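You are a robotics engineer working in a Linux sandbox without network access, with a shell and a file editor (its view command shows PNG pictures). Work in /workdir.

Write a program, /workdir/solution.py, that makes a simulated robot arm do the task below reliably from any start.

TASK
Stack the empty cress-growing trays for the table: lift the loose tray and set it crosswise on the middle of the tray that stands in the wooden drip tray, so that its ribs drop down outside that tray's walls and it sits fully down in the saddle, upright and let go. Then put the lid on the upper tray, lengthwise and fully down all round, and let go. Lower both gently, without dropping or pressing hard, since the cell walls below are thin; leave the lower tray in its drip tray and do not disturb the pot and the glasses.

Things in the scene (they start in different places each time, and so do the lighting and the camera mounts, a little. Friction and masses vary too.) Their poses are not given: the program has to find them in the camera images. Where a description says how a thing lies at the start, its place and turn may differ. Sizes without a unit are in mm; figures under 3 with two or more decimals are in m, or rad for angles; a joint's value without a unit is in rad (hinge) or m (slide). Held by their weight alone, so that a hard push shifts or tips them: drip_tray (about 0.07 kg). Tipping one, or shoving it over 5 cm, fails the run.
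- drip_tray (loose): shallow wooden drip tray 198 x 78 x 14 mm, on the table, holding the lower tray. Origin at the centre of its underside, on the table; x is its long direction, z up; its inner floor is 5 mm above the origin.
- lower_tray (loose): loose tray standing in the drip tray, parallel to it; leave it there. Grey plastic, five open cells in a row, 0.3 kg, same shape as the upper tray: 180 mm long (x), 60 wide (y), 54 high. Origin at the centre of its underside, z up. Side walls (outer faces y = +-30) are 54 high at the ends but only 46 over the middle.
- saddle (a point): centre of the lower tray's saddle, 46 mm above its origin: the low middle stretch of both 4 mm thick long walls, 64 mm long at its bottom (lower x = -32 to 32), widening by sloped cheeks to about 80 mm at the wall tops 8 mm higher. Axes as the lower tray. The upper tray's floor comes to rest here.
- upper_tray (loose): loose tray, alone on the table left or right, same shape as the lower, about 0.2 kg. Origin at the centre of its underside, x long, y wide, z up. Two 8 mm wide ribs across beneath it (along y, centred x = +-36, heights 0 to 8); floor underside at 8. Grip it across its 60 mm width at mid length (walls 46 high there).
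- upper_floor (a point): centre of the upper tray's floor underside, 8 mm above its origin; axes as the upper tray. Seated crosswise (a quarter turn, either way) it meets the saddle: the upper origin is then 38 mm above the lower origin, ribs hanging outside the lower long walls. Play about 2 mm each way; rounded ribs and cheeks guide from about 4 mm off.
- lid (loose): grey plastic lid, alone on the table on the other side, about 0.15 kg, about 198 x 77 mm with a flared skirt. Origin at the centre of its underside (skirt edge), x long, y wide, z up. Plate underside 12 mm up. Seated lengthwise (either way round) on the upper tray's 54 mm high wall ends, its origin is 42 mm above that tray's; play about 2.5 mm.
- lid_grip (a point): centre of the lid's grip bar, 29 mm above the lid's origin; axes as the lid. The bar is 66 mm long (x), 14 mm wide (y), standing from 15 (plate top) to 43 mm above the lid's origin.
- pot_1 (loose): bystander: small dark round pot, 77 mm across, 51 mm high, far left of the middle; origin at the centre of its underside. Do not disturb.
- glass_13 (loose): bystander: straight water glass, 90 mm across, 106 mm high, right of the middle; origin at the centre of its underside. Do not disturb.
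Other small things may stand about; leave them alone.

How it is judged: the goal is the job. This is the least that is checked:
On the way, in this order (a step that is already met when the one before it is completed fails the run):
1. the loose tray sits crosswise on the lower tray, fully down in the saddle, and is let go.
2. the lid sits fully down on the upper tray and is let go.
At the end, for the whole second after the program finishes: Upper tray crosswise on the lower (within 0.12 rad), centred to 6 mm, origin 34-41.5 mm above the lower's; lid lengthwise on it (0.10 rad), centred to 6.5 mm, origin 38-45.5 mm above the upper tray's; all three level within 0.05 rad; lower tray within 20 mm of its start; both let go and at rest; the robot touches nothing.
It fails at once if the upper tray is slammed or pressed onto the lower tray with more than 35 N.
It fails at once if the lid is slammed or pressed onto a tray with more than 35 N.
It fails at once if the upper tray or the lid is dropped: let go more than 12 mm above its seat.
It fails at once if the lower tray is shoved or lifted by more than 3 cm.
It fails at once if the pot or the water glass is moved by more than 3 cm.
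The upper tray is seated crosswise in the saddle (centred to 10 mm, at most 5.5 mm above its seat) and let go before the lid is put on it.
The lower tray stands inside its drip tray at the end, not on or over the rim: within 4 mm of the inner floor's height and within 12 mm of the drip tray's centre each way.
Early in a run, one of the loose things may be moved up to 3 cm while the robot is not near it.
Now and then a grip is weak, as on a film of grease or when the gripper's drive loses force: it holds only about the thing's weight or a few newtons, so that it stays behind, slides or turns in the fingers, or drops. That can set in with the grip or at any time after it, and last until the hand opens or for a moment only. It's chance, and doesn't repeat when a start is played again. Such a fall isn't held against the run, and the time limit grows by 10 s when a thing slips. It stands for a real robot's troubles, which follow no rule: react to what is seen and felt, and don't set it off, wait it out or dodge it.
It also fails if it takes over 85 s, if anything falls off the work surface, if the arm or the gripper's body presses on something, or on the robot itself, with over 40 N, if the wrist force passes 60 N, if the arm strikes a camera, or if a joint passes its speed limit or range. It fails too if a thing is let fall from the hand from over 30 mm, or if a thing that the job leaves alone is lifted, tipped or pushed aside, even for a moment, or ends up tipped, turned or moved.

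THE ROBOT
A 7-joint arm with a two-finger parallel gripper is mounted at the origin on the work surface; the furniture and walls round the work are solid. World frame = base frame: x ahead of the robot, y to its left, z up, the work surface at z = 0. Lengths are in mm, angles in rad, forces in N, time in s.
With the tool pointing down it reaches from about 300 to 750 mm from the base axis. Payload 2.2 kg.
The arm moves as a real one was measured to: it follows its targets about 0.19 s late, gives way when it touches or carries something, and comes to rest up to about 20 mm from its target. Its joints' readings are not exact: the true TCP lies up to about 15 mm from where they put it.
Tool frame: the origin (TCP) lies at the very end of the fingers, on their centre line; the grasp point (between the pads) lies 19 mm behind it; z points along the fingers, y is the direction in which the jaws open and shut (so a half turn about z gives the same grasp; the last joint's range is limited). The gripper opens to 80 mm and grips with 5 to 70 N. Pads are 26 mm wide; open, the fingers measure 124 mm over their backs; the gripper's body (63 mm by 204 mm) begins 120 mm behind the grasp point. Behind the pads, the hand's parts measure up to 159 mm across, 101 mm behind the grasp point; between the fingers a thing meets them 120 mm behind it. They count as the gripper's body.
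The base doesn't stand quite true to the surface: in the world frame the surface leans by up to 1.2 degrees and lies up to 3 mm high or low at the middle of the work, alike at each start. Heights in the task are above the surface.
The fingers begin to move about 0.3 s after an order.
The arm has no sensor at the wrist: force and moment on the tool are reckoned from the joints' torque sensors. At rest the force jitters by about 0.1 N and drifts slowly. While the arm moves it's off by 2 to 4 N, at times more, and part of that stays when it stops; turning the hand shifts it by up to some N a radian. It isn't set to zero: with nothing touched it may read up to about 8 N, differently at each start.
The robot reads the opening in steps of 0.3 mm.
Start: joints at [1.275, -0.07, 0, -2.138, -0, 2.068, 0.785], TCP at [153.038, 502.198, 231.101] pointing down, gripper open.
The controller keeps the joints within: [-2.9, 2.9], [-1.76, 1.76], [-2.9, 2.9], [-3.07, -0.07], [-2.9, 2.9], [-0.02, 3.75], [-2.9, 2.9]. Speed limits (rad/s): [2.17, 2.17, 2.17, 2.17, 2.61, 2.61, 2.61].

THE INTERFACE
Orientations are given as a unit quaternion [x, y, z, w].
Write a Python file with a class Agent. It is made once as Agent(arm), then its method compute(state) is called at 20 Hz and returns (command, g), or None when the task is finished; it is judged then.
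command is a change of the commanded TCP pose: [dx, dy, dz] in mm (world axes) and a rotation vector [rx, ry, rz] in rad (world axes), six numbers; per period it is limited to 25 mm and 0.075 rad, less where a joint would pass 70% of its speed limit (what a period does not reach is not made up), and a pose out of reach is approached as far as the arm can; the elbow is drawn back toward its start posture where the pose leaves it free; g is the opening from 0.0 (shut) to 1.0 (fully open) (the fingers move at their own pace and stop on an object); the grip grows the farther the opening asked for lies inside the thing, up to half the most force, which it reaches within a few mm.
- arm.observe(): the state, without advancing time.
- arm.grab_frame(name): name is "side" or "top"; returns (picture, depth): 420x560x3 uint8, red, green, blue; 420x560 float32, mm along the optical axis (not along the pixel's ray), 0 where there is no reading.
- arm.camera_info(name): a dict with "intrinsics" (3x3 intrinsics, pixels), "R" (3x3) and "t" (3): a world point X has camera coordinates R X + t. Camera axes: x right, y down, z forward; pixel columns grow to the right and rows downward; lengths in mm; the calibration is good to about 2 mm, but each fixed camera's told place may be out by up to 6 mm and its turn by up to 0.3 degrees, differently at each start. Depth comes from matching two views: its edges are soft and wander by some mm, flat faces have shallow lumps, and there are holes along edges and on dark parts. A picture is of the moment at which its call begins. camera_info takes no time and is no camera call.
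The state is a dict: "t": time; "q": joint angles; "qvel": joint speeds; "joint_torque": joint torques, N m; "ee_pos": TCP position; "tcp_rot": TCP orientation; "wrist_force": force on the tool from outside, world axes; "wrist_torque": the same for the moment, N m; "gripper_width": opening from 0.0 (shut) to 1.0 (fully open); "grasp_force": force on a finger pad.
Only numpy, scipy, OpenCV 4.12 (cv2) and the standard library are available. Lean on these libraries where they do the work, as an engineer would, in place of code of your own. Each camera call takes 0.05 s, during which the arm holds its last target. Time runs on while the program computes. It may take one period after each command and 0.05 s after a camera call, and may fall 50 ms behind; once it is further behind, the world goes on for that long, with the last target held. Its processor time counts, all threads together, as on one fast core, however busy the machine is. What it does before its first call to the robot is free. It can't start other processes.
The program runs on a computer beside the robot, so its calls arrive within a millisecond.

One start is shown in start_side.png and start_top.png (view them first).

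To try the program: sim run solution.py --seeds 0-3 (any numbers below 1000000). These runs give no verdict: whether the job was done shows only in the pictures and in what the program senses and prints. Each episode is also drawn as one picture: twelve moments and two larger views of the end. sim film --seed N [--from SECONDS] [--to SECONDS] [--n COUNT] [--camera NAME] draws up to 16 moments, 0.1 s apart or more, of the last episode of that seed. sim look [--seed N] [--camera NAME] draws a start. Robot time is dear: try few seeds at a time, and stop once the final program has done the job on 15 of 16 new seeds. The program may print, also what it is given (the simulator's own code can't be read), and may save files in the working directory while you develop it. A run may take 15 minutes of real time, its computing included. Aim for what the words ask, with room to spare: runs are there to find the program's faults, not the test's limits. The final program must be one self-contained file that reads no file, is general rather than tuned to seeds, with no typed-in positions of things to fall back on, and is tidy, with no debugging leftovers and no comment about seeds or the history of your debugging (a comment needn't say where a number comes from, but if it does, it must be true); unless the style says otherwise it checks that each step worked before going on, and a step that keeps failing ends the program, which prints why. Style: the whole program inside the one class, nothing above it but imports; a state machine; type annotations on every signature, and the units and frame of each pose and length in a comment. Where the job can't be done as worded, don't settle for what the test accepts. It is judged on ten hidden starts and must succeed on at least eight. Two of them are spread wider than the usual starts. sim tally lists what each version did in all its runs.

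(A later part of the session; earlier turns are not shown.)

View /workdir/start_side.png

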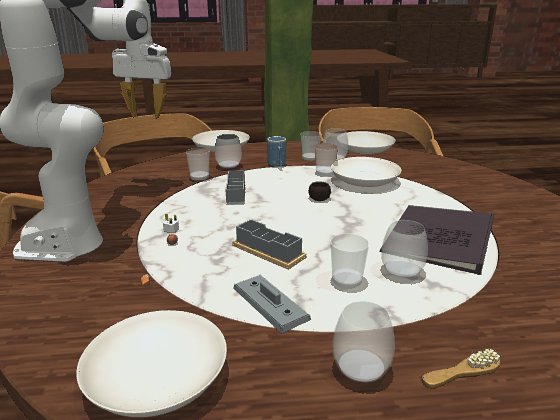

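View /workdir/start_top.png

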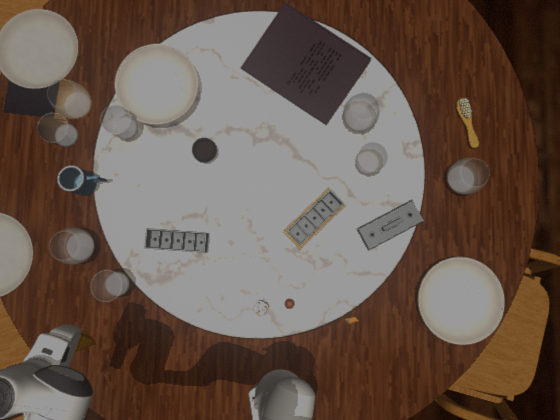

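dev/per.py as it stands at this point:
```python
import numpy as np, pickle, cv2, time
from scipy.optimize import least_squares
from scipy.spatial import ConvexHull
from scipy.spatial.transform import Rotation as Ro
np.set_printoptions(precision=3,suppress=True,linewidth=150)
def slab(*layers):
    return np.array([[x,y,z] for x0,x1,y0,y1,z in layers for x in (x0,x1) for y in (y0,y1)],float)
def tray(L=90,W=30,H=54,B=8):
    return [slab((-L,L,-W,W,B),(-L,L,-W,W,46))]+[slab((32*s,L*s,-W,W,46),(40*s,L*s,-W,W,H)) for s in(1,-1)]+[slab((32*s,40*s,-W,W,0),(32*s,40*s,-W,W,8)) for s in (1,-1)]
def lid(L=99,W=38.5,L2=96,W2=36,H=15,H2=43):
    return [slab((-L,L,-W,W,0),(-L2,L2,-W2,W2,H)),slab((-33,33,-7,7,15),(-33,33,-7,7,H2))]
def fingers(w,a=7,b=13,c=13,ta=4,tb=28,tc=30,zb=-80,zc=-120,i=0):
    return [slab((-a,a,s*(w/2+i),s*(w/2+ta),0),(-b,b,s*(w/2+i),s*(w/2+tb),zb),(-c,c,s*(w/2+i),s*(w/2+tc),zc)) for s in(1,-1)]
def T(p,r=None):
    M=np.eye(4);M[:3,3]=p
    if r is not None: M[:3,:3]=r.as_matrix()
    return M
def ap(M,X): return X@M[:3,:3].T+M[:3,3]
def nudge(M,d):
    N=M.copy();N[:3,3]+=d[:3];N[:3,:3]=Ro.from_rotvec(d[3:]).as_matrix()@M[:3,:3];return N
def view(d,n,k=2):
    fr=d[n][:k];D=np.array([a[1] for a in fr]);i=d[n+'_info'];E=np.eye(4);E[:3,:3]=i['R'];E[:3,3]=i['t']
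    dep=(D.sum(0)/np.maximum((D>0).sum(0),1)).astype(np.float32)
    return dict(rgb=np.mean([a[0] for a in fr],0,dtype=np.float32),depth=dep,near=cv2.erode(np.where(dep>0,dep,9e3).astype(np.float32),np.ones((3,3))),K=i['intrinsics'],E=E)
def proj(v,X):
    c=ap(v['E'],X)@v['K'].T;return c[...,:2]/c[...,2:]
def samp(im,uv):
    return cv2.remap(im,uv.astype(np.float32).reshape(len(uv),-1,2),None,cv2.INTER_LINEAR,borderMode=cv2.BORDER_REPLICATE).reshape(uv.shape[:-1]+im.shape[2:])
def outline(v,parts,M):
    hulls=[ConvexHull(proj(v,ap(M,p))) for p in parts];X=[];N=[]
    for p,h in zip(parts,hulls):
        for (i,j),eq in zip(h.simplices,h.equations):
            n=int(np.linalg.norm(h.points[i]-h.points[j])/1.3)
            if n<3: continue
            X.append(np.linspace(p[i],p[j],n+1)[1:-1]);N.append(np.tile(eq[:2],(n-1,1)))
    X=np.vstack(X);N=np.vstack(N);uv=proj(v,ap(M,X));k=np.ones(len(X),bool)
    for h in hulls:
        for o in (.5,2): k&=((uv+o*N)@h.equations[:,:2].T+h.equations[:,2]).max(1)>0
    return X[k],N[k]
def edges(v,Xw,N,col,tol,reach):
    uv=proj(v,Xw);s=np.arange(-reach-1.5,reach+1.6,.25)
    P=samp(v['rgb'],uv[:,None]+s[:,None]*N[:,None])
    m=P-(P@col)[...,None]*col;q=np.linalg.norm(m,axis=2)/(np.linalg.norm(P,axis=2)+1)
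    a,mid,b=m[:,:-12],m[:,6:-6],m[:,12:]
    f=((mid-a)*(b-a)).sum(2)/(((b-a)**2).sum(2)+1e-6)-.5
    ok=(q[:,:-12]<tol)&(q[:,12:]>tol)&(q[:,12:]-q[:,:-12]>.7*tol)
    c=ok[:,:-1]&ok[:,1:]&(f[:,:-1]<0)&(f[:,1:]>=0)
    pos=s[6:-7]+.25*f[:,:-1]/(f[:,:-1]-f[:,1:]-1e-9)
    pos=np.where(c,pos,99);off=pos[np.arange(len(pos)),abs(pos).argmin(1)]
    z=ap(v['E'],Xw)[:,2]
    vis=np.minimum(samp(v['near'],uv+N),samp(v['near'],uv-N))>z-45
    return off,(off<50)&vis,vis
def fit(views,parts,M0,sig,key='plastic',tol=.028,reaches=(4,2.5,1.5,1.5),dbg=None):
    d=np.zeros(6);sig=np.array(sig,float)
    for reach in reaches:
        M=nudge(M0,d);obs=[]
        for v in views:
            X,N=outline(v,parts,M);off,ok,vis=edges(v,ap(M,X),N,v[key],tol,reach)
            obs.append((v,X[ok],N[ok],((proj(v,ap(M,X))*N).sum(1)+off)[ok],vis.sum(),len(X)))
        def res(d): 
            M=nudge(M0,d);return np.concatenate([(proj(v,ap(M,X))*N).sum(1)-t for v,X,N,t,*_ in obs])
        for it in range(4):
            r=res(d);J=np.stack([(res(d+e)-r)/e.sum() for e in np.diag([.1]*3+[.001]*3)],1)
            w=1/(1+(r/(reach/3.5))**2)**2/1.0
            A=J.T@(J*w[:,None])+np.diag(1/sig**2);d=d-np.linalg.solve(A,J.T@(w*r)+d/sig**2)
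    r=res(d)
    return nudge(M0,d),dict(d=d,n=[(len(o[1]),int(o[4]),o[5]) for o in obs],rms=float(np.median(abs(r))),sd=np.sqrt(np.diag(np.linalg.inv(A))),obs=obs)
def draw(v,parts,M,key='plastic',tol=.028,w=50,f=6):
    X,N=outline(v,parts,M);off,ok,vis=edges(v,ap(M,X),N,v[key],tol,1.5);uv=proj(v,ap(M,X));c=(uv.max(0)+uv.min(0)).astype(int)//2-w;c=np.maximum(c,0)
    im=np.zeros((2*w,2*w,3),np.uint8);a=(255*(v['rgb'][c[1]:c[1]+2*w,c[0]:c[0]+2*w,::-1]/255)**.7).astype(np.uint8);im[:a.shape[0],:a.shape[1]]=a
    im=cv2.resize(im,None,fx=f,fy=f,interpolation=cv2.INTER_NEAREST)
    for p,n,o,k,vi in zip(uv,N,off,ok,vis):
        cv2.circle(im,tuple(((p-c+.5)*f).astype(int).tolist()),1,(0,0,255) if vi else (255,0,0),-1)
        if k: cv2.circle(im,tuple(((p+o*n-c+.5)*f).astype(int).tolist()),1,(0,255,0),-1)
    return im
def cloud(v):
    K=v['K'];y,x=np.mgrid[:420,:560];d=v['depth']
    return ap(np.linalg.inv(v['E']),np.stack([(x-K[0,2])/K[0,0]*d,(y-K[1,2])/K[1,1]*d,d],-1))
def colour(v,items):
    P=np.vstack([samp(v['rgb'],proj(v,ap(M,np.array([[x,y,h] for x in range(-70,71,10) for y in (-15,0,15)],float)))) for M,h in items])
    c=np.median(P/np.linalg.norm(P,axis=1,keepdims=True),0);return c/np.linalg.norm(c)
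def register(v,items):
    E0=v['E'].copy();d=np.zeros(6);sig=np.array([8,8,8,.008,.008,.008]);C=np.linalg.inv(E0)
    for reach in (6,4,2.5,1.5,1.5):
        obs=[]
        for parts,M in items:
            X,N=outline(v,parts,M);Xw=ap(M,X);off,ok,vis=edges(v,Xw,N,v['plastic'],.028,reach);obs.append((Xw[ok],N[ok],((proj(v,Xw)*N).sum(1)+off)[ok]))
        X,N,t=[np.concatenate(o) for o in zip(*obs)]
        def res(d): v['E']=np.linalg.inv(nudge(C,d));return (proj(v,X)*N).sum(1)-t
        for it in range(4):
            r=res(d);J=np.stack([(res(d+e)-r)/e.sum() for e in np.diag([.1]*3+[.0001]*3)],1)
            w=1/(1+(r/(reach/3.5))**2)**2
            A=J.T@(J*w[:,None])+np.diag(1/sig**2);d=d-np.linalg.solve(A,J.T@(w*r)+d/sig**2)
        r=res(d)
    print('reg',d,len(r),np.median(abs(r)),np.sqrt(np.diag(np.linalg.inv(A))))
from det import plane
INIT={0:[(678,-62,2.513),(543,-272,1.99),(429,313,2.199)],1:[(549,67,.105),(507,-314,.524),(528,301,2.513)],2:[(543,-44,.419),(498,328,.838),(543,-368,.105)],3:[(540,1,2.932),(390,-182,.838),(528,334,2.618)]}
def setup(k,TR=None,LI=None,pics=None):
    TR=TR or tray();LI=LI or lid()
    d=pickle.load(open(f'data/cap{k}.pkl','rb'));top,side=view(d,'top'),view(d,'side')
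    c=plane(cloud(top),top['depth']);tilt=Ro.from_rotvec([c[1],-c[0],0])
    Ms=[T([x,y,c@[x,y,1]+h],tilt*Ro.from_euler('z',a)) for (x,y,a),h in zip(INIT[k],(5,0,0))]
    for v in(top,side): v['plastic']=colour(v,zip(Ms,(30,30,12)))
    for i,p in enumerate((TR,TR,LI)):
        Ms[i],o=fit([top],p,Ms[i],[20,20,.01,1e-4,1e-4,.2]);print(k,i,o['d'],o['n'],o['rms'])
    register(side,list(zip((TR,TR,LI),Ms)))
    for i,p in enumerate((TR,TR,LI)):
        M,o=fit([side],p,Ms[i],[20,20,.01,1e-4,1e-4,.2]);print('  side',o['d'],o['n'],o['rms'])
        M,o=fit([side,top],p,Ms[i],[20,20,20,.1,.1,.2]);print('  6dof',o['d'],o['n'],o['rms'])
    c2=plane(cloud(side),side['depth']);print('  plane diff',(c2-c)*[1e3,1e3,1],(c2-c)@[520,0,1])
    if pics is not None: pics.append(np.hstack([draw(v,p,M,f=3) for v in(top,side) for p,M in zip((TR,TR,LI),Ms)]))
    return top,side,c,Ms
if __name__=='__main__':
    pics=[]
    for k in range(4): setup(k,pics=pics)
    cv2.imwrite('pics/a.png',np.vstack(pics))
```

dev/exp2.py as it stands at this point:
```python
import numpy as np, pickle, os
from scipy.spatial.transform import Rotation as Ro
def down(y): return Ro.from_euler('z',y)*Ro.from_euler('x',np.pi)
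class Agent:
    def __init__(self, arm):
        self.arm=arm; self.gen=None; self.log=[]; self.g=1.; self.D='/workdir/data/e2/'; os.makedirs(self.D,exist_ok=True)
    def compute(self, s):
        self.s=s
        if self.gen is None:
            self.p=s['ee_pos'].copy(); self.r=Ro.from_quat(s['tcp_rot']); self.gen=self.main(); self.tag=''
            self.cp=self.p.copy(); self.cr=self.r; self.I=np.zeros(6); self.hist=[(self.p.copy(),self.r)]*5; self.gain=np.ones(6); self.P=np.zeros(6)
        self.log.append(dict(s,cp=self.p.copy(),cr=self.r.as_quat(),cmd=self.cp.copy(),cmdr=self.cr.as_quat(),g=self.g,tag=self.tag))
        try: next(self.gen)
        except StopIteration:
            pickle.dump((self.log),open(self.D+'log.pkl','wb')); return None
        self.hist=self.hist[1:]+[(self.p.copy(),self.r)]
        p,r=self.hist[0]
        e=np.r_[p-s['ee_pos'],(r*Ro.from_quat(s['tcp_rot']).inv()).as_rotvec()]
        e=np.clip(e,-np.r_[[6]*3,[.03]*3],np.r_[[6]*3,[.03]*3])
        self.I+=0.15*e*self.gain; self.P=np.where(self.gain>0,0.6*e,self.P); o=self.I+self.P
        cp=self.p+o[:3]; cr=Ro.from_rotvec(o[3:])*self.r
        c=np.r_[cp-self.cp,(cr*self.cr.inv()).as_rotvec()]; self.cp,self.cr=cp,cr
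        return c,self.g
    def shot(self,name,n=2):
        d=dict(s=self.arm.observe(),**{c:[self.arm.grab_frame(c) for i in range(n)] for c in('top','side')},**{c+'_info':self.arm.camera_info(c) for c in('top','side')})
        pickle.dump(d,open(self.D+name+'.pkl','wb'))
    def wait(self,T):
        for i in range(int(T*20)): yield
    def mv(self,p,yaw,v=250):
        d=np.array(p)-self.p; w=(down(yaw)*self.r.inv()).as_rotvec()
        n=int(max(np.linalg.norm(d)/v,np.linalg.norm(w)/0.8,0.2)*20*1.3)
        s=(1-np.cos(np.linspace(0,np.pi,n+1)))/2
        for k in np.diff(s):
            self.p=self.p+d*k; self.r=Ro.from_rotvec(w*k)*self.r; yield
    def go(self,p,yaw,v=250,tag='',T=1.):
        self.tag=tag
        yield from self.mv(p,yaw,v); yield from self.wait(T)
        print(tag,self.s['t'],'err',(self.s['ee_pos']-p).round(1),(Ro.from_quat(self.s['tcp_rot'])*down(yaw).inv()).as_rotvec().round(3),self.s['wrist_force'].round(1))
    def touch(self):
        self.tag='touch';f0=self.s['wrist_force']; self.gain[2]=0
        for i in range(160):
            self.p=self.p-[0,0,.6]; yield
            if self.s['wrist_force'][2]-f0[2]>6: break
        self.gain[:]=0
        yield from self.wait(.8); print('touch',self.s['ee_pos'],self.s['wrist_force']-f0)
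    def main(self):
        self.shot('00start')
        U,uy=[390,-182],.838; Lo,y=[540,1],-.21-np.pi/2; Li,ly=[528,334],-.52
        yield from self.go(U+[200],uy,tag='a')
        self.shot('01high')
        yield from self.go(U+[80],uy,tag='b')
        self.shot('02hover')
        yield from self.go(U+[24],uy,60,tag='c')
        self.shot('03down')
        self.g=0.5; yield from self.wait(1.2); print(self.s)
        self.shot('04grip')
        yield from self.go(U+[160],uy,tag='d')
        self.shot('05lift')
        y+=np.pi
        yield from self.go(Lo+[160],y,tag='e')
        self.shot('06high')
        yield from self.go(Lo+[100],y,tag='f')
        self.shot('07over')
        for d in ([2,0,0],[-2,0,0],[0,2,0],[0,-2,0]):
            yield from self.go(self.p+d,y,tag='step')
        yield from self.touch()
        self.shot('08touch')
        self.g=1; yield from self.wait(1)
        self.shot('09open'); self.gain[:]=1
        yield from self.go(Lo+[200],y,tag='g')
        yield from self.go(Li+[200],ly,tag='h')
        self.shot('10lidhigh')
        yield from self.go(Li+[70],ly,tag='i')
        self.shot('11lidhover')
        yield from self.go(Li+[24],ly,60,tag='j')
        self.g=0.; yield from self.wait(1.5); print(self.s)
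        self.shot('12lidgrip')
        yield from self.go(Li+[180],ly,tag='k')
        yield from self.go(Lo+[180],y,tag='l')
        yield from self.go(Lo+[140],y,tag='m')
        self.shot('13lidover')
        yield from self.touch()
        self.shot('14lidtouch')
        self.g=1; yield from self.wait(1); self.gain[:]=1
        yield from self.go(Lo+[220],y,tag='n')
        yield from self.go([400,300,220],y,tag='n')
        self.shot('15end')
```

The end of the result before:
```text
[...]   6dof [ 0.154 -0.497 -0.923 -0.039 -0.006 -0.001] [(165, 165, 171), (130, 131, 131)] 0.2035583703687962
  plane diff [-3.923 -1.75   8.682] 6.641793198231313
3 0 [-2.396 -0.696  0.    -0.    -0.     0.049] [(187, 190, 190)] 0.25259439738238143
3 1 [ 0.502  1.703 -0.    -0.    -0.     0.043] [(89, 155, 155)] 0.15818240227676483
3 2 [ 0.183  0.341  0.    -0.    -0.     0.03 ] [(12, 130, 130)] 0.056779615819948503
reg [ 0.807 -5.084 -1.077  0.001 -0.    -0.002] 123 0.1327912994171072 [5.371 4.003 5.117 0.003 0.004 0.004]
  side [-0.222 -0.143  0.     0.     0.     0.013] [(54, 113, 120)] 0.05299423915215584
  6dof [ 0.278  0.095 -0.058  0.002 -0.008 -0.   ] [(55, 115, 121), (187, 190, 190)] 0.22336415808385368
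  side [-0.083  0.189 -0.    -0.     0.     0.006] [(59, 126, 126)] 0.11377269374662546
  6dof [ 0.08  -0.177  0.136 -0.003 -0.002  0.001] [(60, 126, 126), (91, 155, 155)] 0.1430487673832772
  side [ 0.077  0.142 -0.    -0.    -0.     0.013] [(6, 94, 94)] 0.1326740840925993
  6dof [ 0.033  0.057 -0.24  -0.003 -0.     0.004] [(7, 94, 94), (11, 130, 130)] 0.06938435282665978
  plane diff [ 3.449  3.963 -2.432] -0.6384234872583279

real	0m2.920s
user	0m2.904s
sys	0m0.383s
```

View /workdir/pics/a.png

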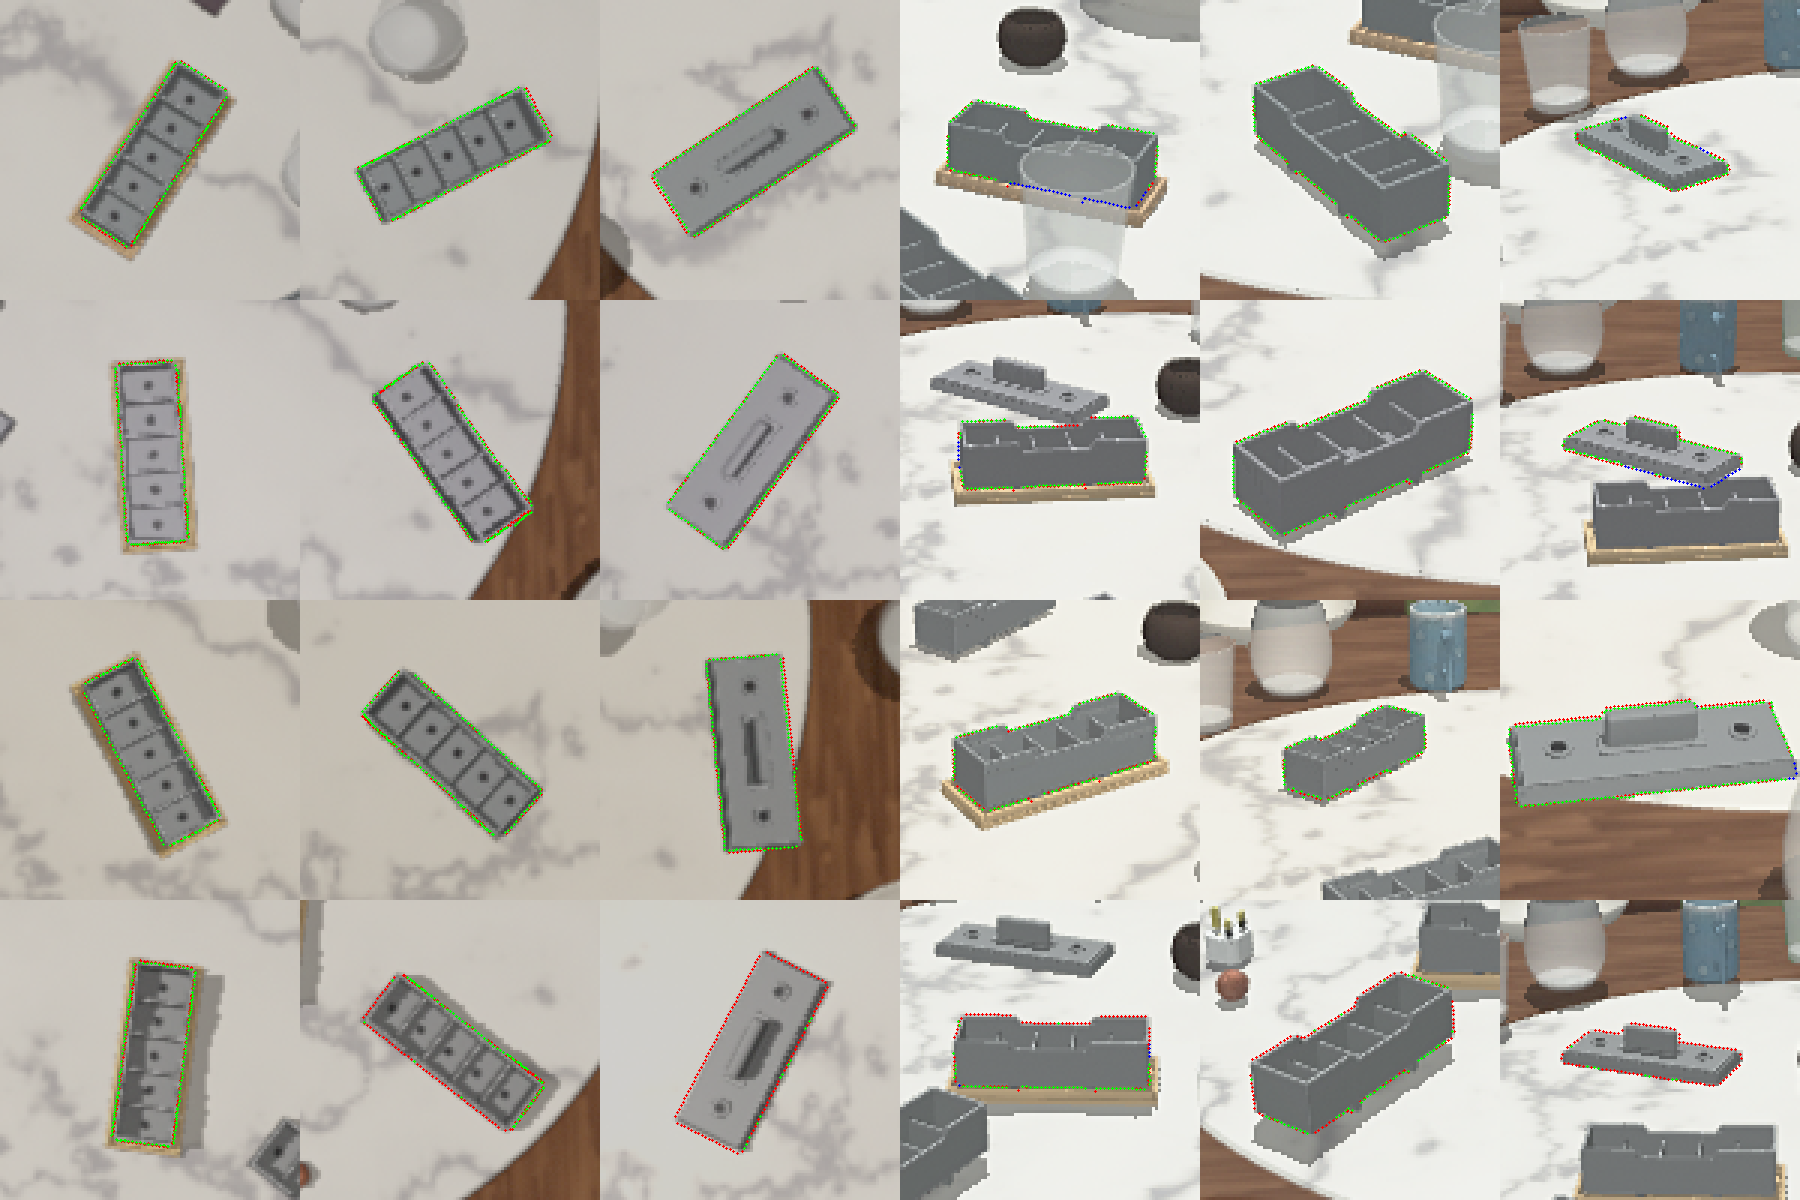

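```bash
cd /workdir; cat > dev/q.py <<'E'
from per import *
import io,contextlib
for k in range(4):
    with contextlib.redirect_stdout(io.StringIO()): top,side,c,Ms=setup(k)
    for v in (top,side):
        print(k,v['plastic'])
        for p,M in zip((tray(),tray(),lid()),Ms):
            X,N=outline(v,p,M);uv=proj(v,ap(M,X));o=[]
            for s in(-1.5,1.5):
                P=samp(v['rgb'],uv+s*N);m=P-(P@v['plastic'])[:,None]*v['plastic'];n=np.linalg.norm(m,axis=1)
                o+=[np.percentile(n/np.linalg.norm(P,axis=1),[5,50,95]),np.percentile(n,[5,95]).round(1),np.percentile(P[:,1],[5,95]).round()]
            print('   ',*o)
E
python3 dev/q.py
```

```text
0 [0.568 0.581 0.583]
    [0.001 0.005 0.017] [0.2 1.9] [ 57. 102.] [0.044 0.224 0.271] [13.  51.3] [ 67. 173.]
    [0.001 0.003 0.01 ] [0.1 1.6] [62. 97.] [0.04  0.044 0.046] [10.2 13.3] [145. 173.]
    [0.001 0.004 0.016] [0.2 3.1] [ 70. 116.] [0.033 0.042 0.045] [ 8.  13.6] [137. 180.]
0 [0.553 0.585 0.593]
    [0.003 0.008 0.023] [0.4 4.7] [ 69. 136.] [0.034 0.041 0.215] [11.  51.2] [114. 237.]
    [0.001 0.004 0.006] [0.1 0.9] [68. 95.] [0.037 0.039 0.047] [ 7.  15.9] [112. 236.]
    [0.001 0.005 0.009] [0.2 1.1] [ 73. 137.] [0.033 0.039 0.042] [10.3 15.8] [185. 235.]
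1 [0.578 0.566 0.588]
    [0.001 0.004 0.013] [0.2 1.5] [ 57. 125.] [0.045 0.212 0.237] [13.3 52. ] [103. 170.]
    [0.001 0.004 0.013] [0.2 1.1] [ 40. 120.] [0.031 0.038 0.34 ] [ 7.5 33.5] [ 46. 177.]
    [0.001 0.003 0.01 ] [0.1 1.2] [ 63. 127.] [0.03  0.036 0.039] [ 7.8 11.8] [149. 178.]
1 [0.566 0.576 0.59 ]
    [0.001 0.005 0.019] [0.2 2.4] [ 66. 112.] [0.005 0.038 0.205] [ 0.7 58.2] [ 93. 237.]
    [0.001 0.003 0.007] [0.1 0.9] [66. 96.] [0.03  0.033 0.044] [ 6.8 13.3] [103. 236.]
    [0.001 0.004 0.006] [0.2 1.2] [ 78. 142.] [0.003 0.031 0.034] [ 0.4 13.3] [ 72. 238.]
2 [0.58  0.58  0.572]
    [0.001 0.005 0.011] [0.2 1.4] [ 45. 104.] [0.102 0.166 0.29 ] [26.5 55.1] [ 70. 156.]
    [0.001 0.003 0.008] [0.1 1. ] [53. 99.] [0.044 0.049 0.055] [10.3 14.3] [126. 170.]
    [0.002 0.006 0.015] [0.2 2.9] [ 41. 113.] [0.045 0.048 0.419] [12.1 38.3] [ 41. 174.]
2 [0.565 0.584 0.583]
    [0.001 0.006 0.014] [0.2 2.1] [ 70. 101.] [0.036 0.042 0.23 ] [14.5 72.1] [163. 237.]
    [0.001 0.003 0.006] [0.1 0.9] [78. 96.] [0.036 0.038 0.049] [ 9.2 15.4] [130. 238.]
    [0.001 0.003 0.01 ] [0.1 2.3] [ 83. 143.] [0.036 0.038 0.305] [14.4 41.6] [ 68. 237.]
3 [0.585 0.579 0.569]
    [0.001 0.003 0.013] [0.1 1.4] [ 50. 110.] [0.037 0.214 0.259] [10.4 52.2] [ 77. 166.]
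    [0.001 0.002 0.005] [0.1 0.7] [72. 96.] [0.022 0.031 0.039] [4.1 8.3] [ 81. 179.]
    [0.001 0.003 0.007] [0.2 1.2] [ 56. 132.] [0.01  0.018 0.029] [3.1 7.8] [120. 190.]
3 [0.562 0.584 0.585]
    [0.001 0.005 0.013] [0.1 1.8] [ 79. 101.] [0.024 0.028 0.215] [ 9.8 48.7] [119. 236.]
    [0.001 0.004 0.008] [0.1 1.1] [68. 95.] [0.025 0.028 0.211] [ 4.7 43.9] [104. 236.]
    [0.    0.003 0.008] [0.1 1. ] [ 66. 136.] [0.025 0.026 0.029] [ 9.2 11.2] [202. 236.]
```

```bash
cd /workdir; python3 - <<'E'
s=open('dev/per.py').read()
old=s[s.index("    m=P-(P@col)"):s.index("    c=ok[:,:-1]")]
new='''    lum=P@col;m=P-lum[...,None]*col;q=np.linalg.norm(m,axis=2)/(lum+1)
    own=(q<tol)&(lum<v['bright']);other=(q>.8*tol)|(lum>v['bright'])
    m=m+.03*lum[...,None]*col
    a,mid,b=m[:,:-12],m[:,6:-6],m[:,12:]
    step=((b-a)**2).sum(2)
    f=((mid-a)*(b-a)).sum(2)/(step+1e-6)-.5
    ok=own[:,:-12]&other[:,12:]&(step>9)
'''
s=s.replace(old,new).replace(".028",".022").replace("K=i['intrinsics'],E=E)","K=i['intrinsics'],E=E,bright=.85*1.732*np.percentile(fr[0][0][150:300,180:380,1],60))")
open('dev/per.py','w').write(s)
E
python3 dev/per.py | tail -22
cat > dev/dims.py <<'E'
from per import *
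import io,contextlib
S=[]
for k in range(4):
    with contextlib.redirect_stdout(io.StringIO()): S.append(setup(k))
def cost(parts,i):
    c=0
    for top,side,pl,Ms in S:
        M,o=fit([top,side],parts,Ms[i],[20,20,.5,.002,.002,.2],reaches=(1.5,1.5))
        r=np.concatenate([(proj(v,ap(M,X))*N).sum(1)-t for v,X,N,t,*_ in o['obs']]);c+=np.mean(np.minimum(r*r,.5))
    return c/4
for f,x,i in ((lid,[99,38.5,96,36,15,43],2),(tray,[90,30,54,8],1)):
    x=np.array(x,float);b=cost(f(*x),i);print(b)
    for st in (1,.5,.5):
        for j in range(len(x)):
            for s in(st,-st):
                while True:
                    y=x.copy();y[j]+=s;c=cost(f(*y),i)
                    if c<b:b,x=c,y
                    else:break
        print(x,b)
E
python3 dev/dims.py
```

```text
2 0 [-0.995  0.517 -0.    -0.    -0.     0.044] [(169, 169, 169)] 0.11258760297303638
2 1 [-2.961 -1.053 -0.     0.     0.    -0.016] [(141, 141, 141)] 0.13555914052793128
2 2 [-1.072 -0.48  -0.     0.     0.    -0.04 ] [(128, 131, 131)] 0.21685825945152715
reg [-4.071 -1.499  3.103  0.001  0.001  0.003] 346 0.17605642256859255 [2.979 1.645 3.358 0.002 0.004 0.001]
  side [-0.012 -0.396  0.     0.    -0.    -0.006] [(106, 116, 116)] 0.11138058548199581
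  6dof [ 0.142 -0.378 -0.197 -0.015 -0.006 -0.001] [(101, 114, 114), (194, 194, 194)] 0.11769914139074444
  side [ 0.011  0.811 -0.    -0.     0.     0.003] [(76, 81, 81)] 0.12110438659432532
  6dof [-0.069 -0.123  0.351 -0.005  0.004  0.002] [(76, 81, 81), (140, 140, 140)] 0.13453155904669245
  side [-0.051  0.185 -0.    -0.    -0.     0.003] [(165, 165, 171)] 0.29029253325632
  6dof [ 0.162 -0.522 -0.921 -0.039 -0.006 -0.001] [(165, 165, 171), (129, 131, 131)] 0.19507060827154987
  plane diff [-3.601 -1.817  8.244] 6.371476098687972
3 0 [-2.43  -0.834  0.    -0.    -0.     0.049] [(181, 190, 190)] 0.2526978097153574
3 1 [ 0.759  1.827 -0.    -0.    -0.     0.045] [(155, 155, 155)] 0.12829547324736268
3 2 [ 0.877 -1.64  -0.    -0.    -0.     0.036] [(127, 130, 130)] 0.1434798534249353
reg [ 1.664 -7.497  2.785 -0.001  0.001 -0.002] 331 0.1411605944736607 [3.634 2.68  3.292 0.002 0.003 0.002]
  side [ 0.281 -0.133 -0.    -0.     0.     0.005] [(111, 114, 121)] 0.09724591887106726
  6dof [ 0.188 -0.34   0.003 -0.007 -0.001  0.   ] [(111, 114, 121), (181, 190, 190)] 0.1656792705974084
  side [-0.157  0.101 -0.    -0.    -0.     0.004] [(126, 126, 126)] 0.18286060412208371
  6dof [ 0.309 -0.295 -0.023 -0.013 -0.015 -0.   ] [(126, 126, 126), (182, 182, 182)] 0.14704866846420828
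  side [-0.555  0.573 -0.    -0.    -0.     0.005] [(94, 94, 94)] 0.1714085635132676
  6dof [-0.181  0.077 -0.019 -0.009 -0.003 -0.003] [(94, 94, 94), (126, 129, 129)] 0.14306559760434823
  plane diff [1.71  2.409 0.333] 1.2222303296008377
0.1236901343944354
[98.  37.5 95.  35.  15.  42. ] 0.06552446941697997
[98.5 38.  95.  34.5 14.5 41. ] 0.057378193191038575
[98.5 38.  95.5 34.5 14.5 41. ] 0.05685645468417178
0.0634197566406984
[90. 30. 53.  8.] 0.05654130099552274
[90.  30.  53.   8.5] 0.05439178071731712
[90.  30.  53.5  8.5] 0.053179386846434334
```

```bash
cd /workdir; sed -i 's/def lid(L=99,W=38.5,L2=96,W2=36,H=15,H2=43)/def lid(L=98.5,W=38,L2=95.5,W2=34.5,H=14.5,H2=42)/' dev/per.py; cat > dev/held.py <<'E'
from per import *
top0,side0,c,Ms=setup(3)
def load(n):
    d=pickle.load(open('data/e2/'+n+'.pkl','rb'));vs=[view(d,'top'),view(d,'side')]
    for v,v0 in zip(vs,(top0,side0)): v['E']=v0['E'];v['plastic']=v0['plastic'];v['bright']=v0['bright']
    return vs,T(d['s']['ee_pos'],Ro.from_quat(d['s']['tcp_rot'])),d['s']['gripper_width']*80
FL=T([0,0,24],Ro.from_euler('x',np.pi))
def rel(A,B):
    M=np.linalg.inv(A)@B;return np.r_[M[:3,3],Ro.from_matrix(M[:3,:3]).as_euler('xyz')]
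if __name__=='__main__':
  pics=[]
  for n,p in [('04grip',tray()),('05lift',tray()),('06high',tray()),('07over',tray()),('08touch',tray()),('09open',tray()),('12lidgrip',lid()),('13lidover',lid()),('14lidtouch',lid())]:
    vs,H,w=load(n);t=time.time()
    M,o=fit(vs,p,H@FL,[10,10,10,.03,.03,.03],reaches=(6,4,2.5,1.5,1.5));print(n,o['d'],o['n'],o['rms'],o['sd'][:3],time.time()-t);print('    rel lower',rel(Ms[0],M))
    pics.append(np.vstack([draw(v,p,M,f=4,w=45) for v in vs]))
  vs,H,w=load('15end');M,o=fit(vs,lid(),M,[10,10,10,.1,.1,.1]);print(rel(Ms[0],M),o['n']);pics.append(np.vstack([draw(v,lid(),M,f=4,w=45) for v in vs]))
  cv2.imwrite('pics/a.png',np.vstack([np.hstack(pics[:5]),np.hstack(pics[5:])]))
E
python3 dev/held.py
```

View /workdir/pics/a.png

```text
3 0 [-2.43  -0.834  0.    -0.    -0.     0.049] [(181, 190, 190)] 0.2526978097153574
3 1 [ 0.759  1.827 -0.    -0.    -0.     0.045] [(155, 155, 155)] 0.12829547324736268
3 2 [ 1.165 -1.131  0.     0.    -0.     0.038] [(126, 129, 129)] 0.1559199301162124
reg [ 0.771 -6.933  3.023 -0.001  0.001 -0.003] 328 0.13823253594799212 [3.765 2.693 3.284 0.002 0.003 0.002]
  side [ 0.343 -0.205 -0.    -0.     0.     0.006] [(111, 114, 121)] 0.10215273632675803
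  6dof [ 0.226 -0.36  -0.034 -0.008 -0.001 -0.   ] [(111, 114, 121), (182, 190, 190)] 0.17062625493895212
  side [-0.167  0.188 -0.    -0.    -0.     0.003] [(126, 126, 126)] 0.190701170721141
  6dof [ 0.304 -0.302  0.026 -0.013 -0.015 -0.001] [(126, 126, 126), (182, 182, 182)] 0.1500429602465374
  side [-0.546  0.319 -0.     0.    -0.     0.005] [(91, 91, 92)] 0.1367829243253027
  6dof [-0.083 -0.043  0.374  0.017 -0.014 -0.001] [(92, 92, 92), (127, 130, 130)] 0.12655685415208495
  plane diff [ 2.137  2.012 -0.077] 1.0344833088595098
04grip [-1.336  3.114  6.127 -0.013 -0.003  0.036] [(48, 48, 155), (107, 109, 126)] 0.15274132145000863 [0.568 0.993 0.663] 0.038519859313964844
    rel lower [117.515 200.155  -4.836  -0.004  -0.004  -2.107]
05lift [-0.843  4.39   6.477 -0.021 -0.015  0.039] [(62, 67, 184), (94, 113, 128)] 0.11305196433652043 [0.604 0.894 0.552] 0.04256129264831543
    rel lower [118.838 200.872 133.884  -0.016   0.001  -2.104]
06high [-2.334  4.148  6.839 -0.008  0.     0.037] [(85, 85, 183), (48, 56, 78)] 0.1645268270916631 [0.937 0.595 0.607] 0.03882002830505371
    rel lower [ -1.317  -5.311 134.664   0.005  -0.004  -1.574]
07over [-2.035  3.817  5.149 -0.002  0.002  0.037] [(87, 87, 177), (35, 68, 84)] 0.18080533349436223 [1.052 0.958 1.625] 0.05377030372619629
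    rel lower [-4.02  -4.395 73.561 -0.006 -0.008 -1.582]
08touch [-0.775  3.493 -0.59  -0.005 -0.005  0.04 ] [(76, 76, 171), (22, 56, 86)] 0.09771773324500543 [1.359 1.259 2.021] 0.05650949478149414
    rel lower [-0.488 -4.264 30.986 -0.003 -0.007 -1.579]
09open [-3.11   1.883 -0.572  0.002 -0.006  0.035] [(80, 80, 171), (26, 63, 86)] 0.11170630484301114 [1.333 1.16  1.801] 0.058217763900756836
    rel lower [-0.47  -4.532 31.631 -0.008 -0.015 -1.581]
12lidgrip [-2.367  6.248 -0.05  -0.007 -0.006 -0.003] [(45, 46, 129), (66, 75, 91)] 0.09555935048823017 [0.817 1.261 0.824] 0.026952505111694336
    rel lower [  65.177 -334.456   -4.847    0.008   -0.004    2.779]
13lidover [ 0.153 13.092  1.134  0.021 -0.001  0.002] [(42, 42, 140), (48, 71, 88)] 0.13959539305145086 [0.508 0.671 1.619] 0.04674863815307617
    rel lower [ -4.692 -13.647 108.753  -0.005  -0.033  -1.618]
14lidtouch [-1.041  8.683 -1.011 -0.009  0.003  0.008] [(42, 43, 137), (36, 72, 82)] 0.18234174655628976 [0.569 0.762 1.973] 0.026905298233032227
    rel lower [-0.056 -9.091 85.148  0.004 -0.003 -1.614]
[-0.383 -9.62  86.544  0.002  0.076 -1.616] [(107, 137, 137), (51, 77, 77)]
```

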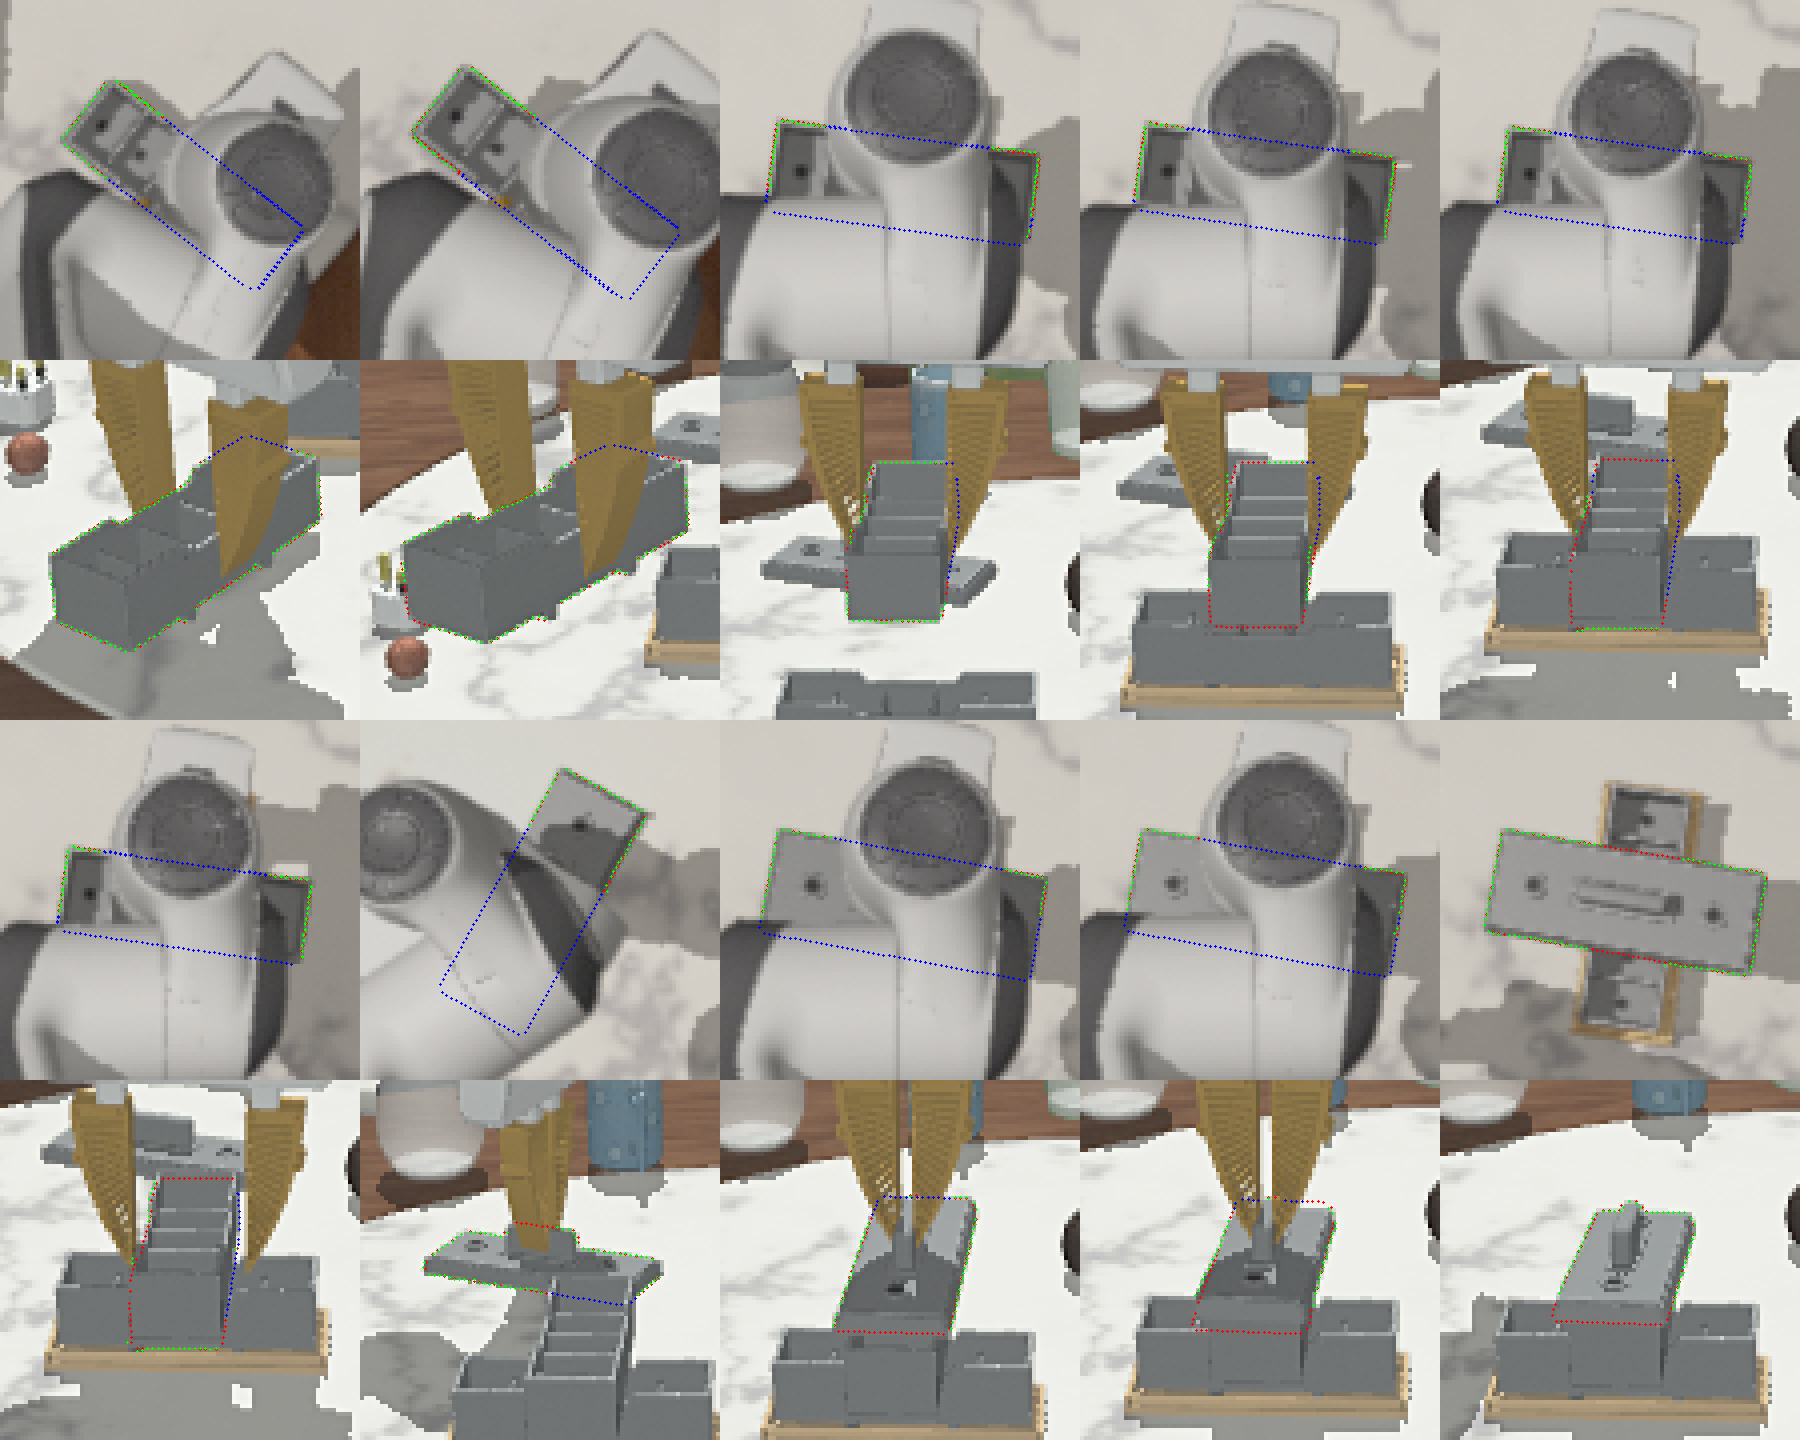

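```bash
cd /workdir; cat > dev/fing.py <<'E'
from held import *
def raydepth(v,parts,M,uv):
    rays=np.c_[uv,np.ones(len(uv))]@np.linalg.inv(v['K']).T;best=np.full(len(uv),np.inf)
    for p in parts:
        eq=ConvexHull(ap(v['E']@M,p)).equations;s=rays@eq[:,:3].T;t=-eq[:,3]/s
        a=np.where(s<0,t,-np.inf).max(1);b=np.where(s>0,t,np.inf).min(1)
        best=np.where(a<b,np.minimum(best,a),best)
    return best
def locate(v,H,parts):
    M=H
    rgb=v['rgb'];yel=(rgb[...,2]<.5*rgb[...,0])&(rgb[...,1]>.7*rgb[...,0])&(rgb[...,1]<.9*rgb[...,0])
    W=cloud(v);L=ap(np.linalg.inv(H),W);yel&=(abs(L-[0,0,-60])<[45,100,80]).all(2)
    c=np.median(rgb[yel],0);v['finger']=c/np.linalg.norm(c)
    core=cv2.erode(yel.astype(np.uint8),np.ones((5,5)))>0;y,x=np.nonzero(core)
    for k in range(2):
        M,o=fit([v],parts,M,[10,10,10,1e-4,1e-4,1e-4],key='finger',tol=.04,reaches=(6,4,2.5,1.5) if k==0 else (1.5,1.5))
        dd=v['depth'][y,x]-raydepth(v,parts,M,np.c_[x,y]);dd=dd[np.isfinite(dd)]
        C=np.linalg.inv(v['E'])[:3,3];ray=(M[:3,3]-C)/ap(v['E'],M[:3,3])[2]
        M=nudge(M,np.r_[ray*np.median(dd),0,0,0])
    r=np.concatenate([(proj(v,ap(M,X))*N).sum(1)-t for v,X,N,t,*_ in o['obs']])
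    return M,o,r,dd
names=['00start','01high','02hover','03down','05lift','06high','07over','09open','10lidhigh','11lidhover','13lidover']
D=[load(n) for n in names]
def cost(x):
    c=0
    for vs,H,w in D:
        M,o,r,dd=locate(vs[1],H,fingers(w,*x));c+=(np.minimum(r*r,1).sum()+(o['n'][0][1]-len(r)))/o['n'][0][1]
    return c/len(D)
x=np.array([7,13,13,4,28,30,-80,-120,0.])
import sys
if len(sys.argv)>1:
  b=cost(x)
  for st in (2,1):
    for j in range(len(x)):
        for s in(st,-st):
            while True:
                y=x.copy();y[j]+=s*(2 if j==6 else 1);c=cost(y)
                if c<b:b,x=c,y
                else:break
    print(x,b)
pics=[]
for n,(vs,H,w) in zip(names,D):
    p=fingers(w,*x);M,o,r,dd=locate(vs[1],H,p);print(n,M[:3,3]-H[:3,3],o['n'],o['rms'],len(dd),np.percentile(dd,[10,50,90]));pics.append(draw(vs[1],p,M,'finger',.04,w=42,f=5))
cv2.imwrite('pics/a.png',np.vstack([np.hstack(pics[:4]),np.hstack(pics[4:8]),np.hstack(pics[7:])]))
E
time python3 dev/fing.py 1 | tail -13
```

View /workdir/pics/a.png

```text
[  13.   13.   13.   10.   40.   38.  -80. -116.    0.] 0.2520997735283613
[  12.   12.   13.   10.   40.   39.  -76. -115.    0.] 0.23748411240351175
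00start [-7.171  5.011  7.013] [(107, 107, 107)] 0.23423456731907777 246 [-5.976 -0.852  3.558]
01high [2.295 9.073 7.198] [(156, 172, 176)] 0.15322287471965979 758 [-1.704  2.24   6.299]
02hover [1.216 9.332 5.08 ] [(132, 148, 164)] 0.11525932174924236 678 [-2.928  0.075  3.827]
03down [2.291 9.171 5.297] [(122, 140, 157)] 0.1364232393464988 636 [-4.157 -0.977  1.942]
05lift [2.773 9.75  6.833] [(135, 160, 171)] 0.1560440407023691 745 [-0.4    2.646  5.656]
06high [-1.237 10.444  7.828] [(111, 136, 139)] 0.18810708876065974 294 [-2.682  1.165  5.979]
07over [-0.06 10.2   7.94] [(105, 134, 134)] 0.18358751069621349 261 [-1.579  1.051  4.669]
09open [ 0.573 10.374  7.905] [(107, 131, 131)] 0.2130517808186596 253 [-2.406  0.59   3.451]
10lidhigh [-3.116  8.808  4.322] [(110, 114, 119)] 0.28938884072684345 343 [-5.652 -0.993  2.925]
11lidhover [-3.857 10.006  3.165] [(98, 103, 111)] 0.18470436631312737 160 [-5.629 -1.156  3.836]
13lidover [ 0.129 12.034  8.055] [(112, 136, 136)] 0.2485796565207039 304 [-6.358 -2.69   0.729]

real	0m43.475s
user	0m41.705s
sys	0m2.307s
```

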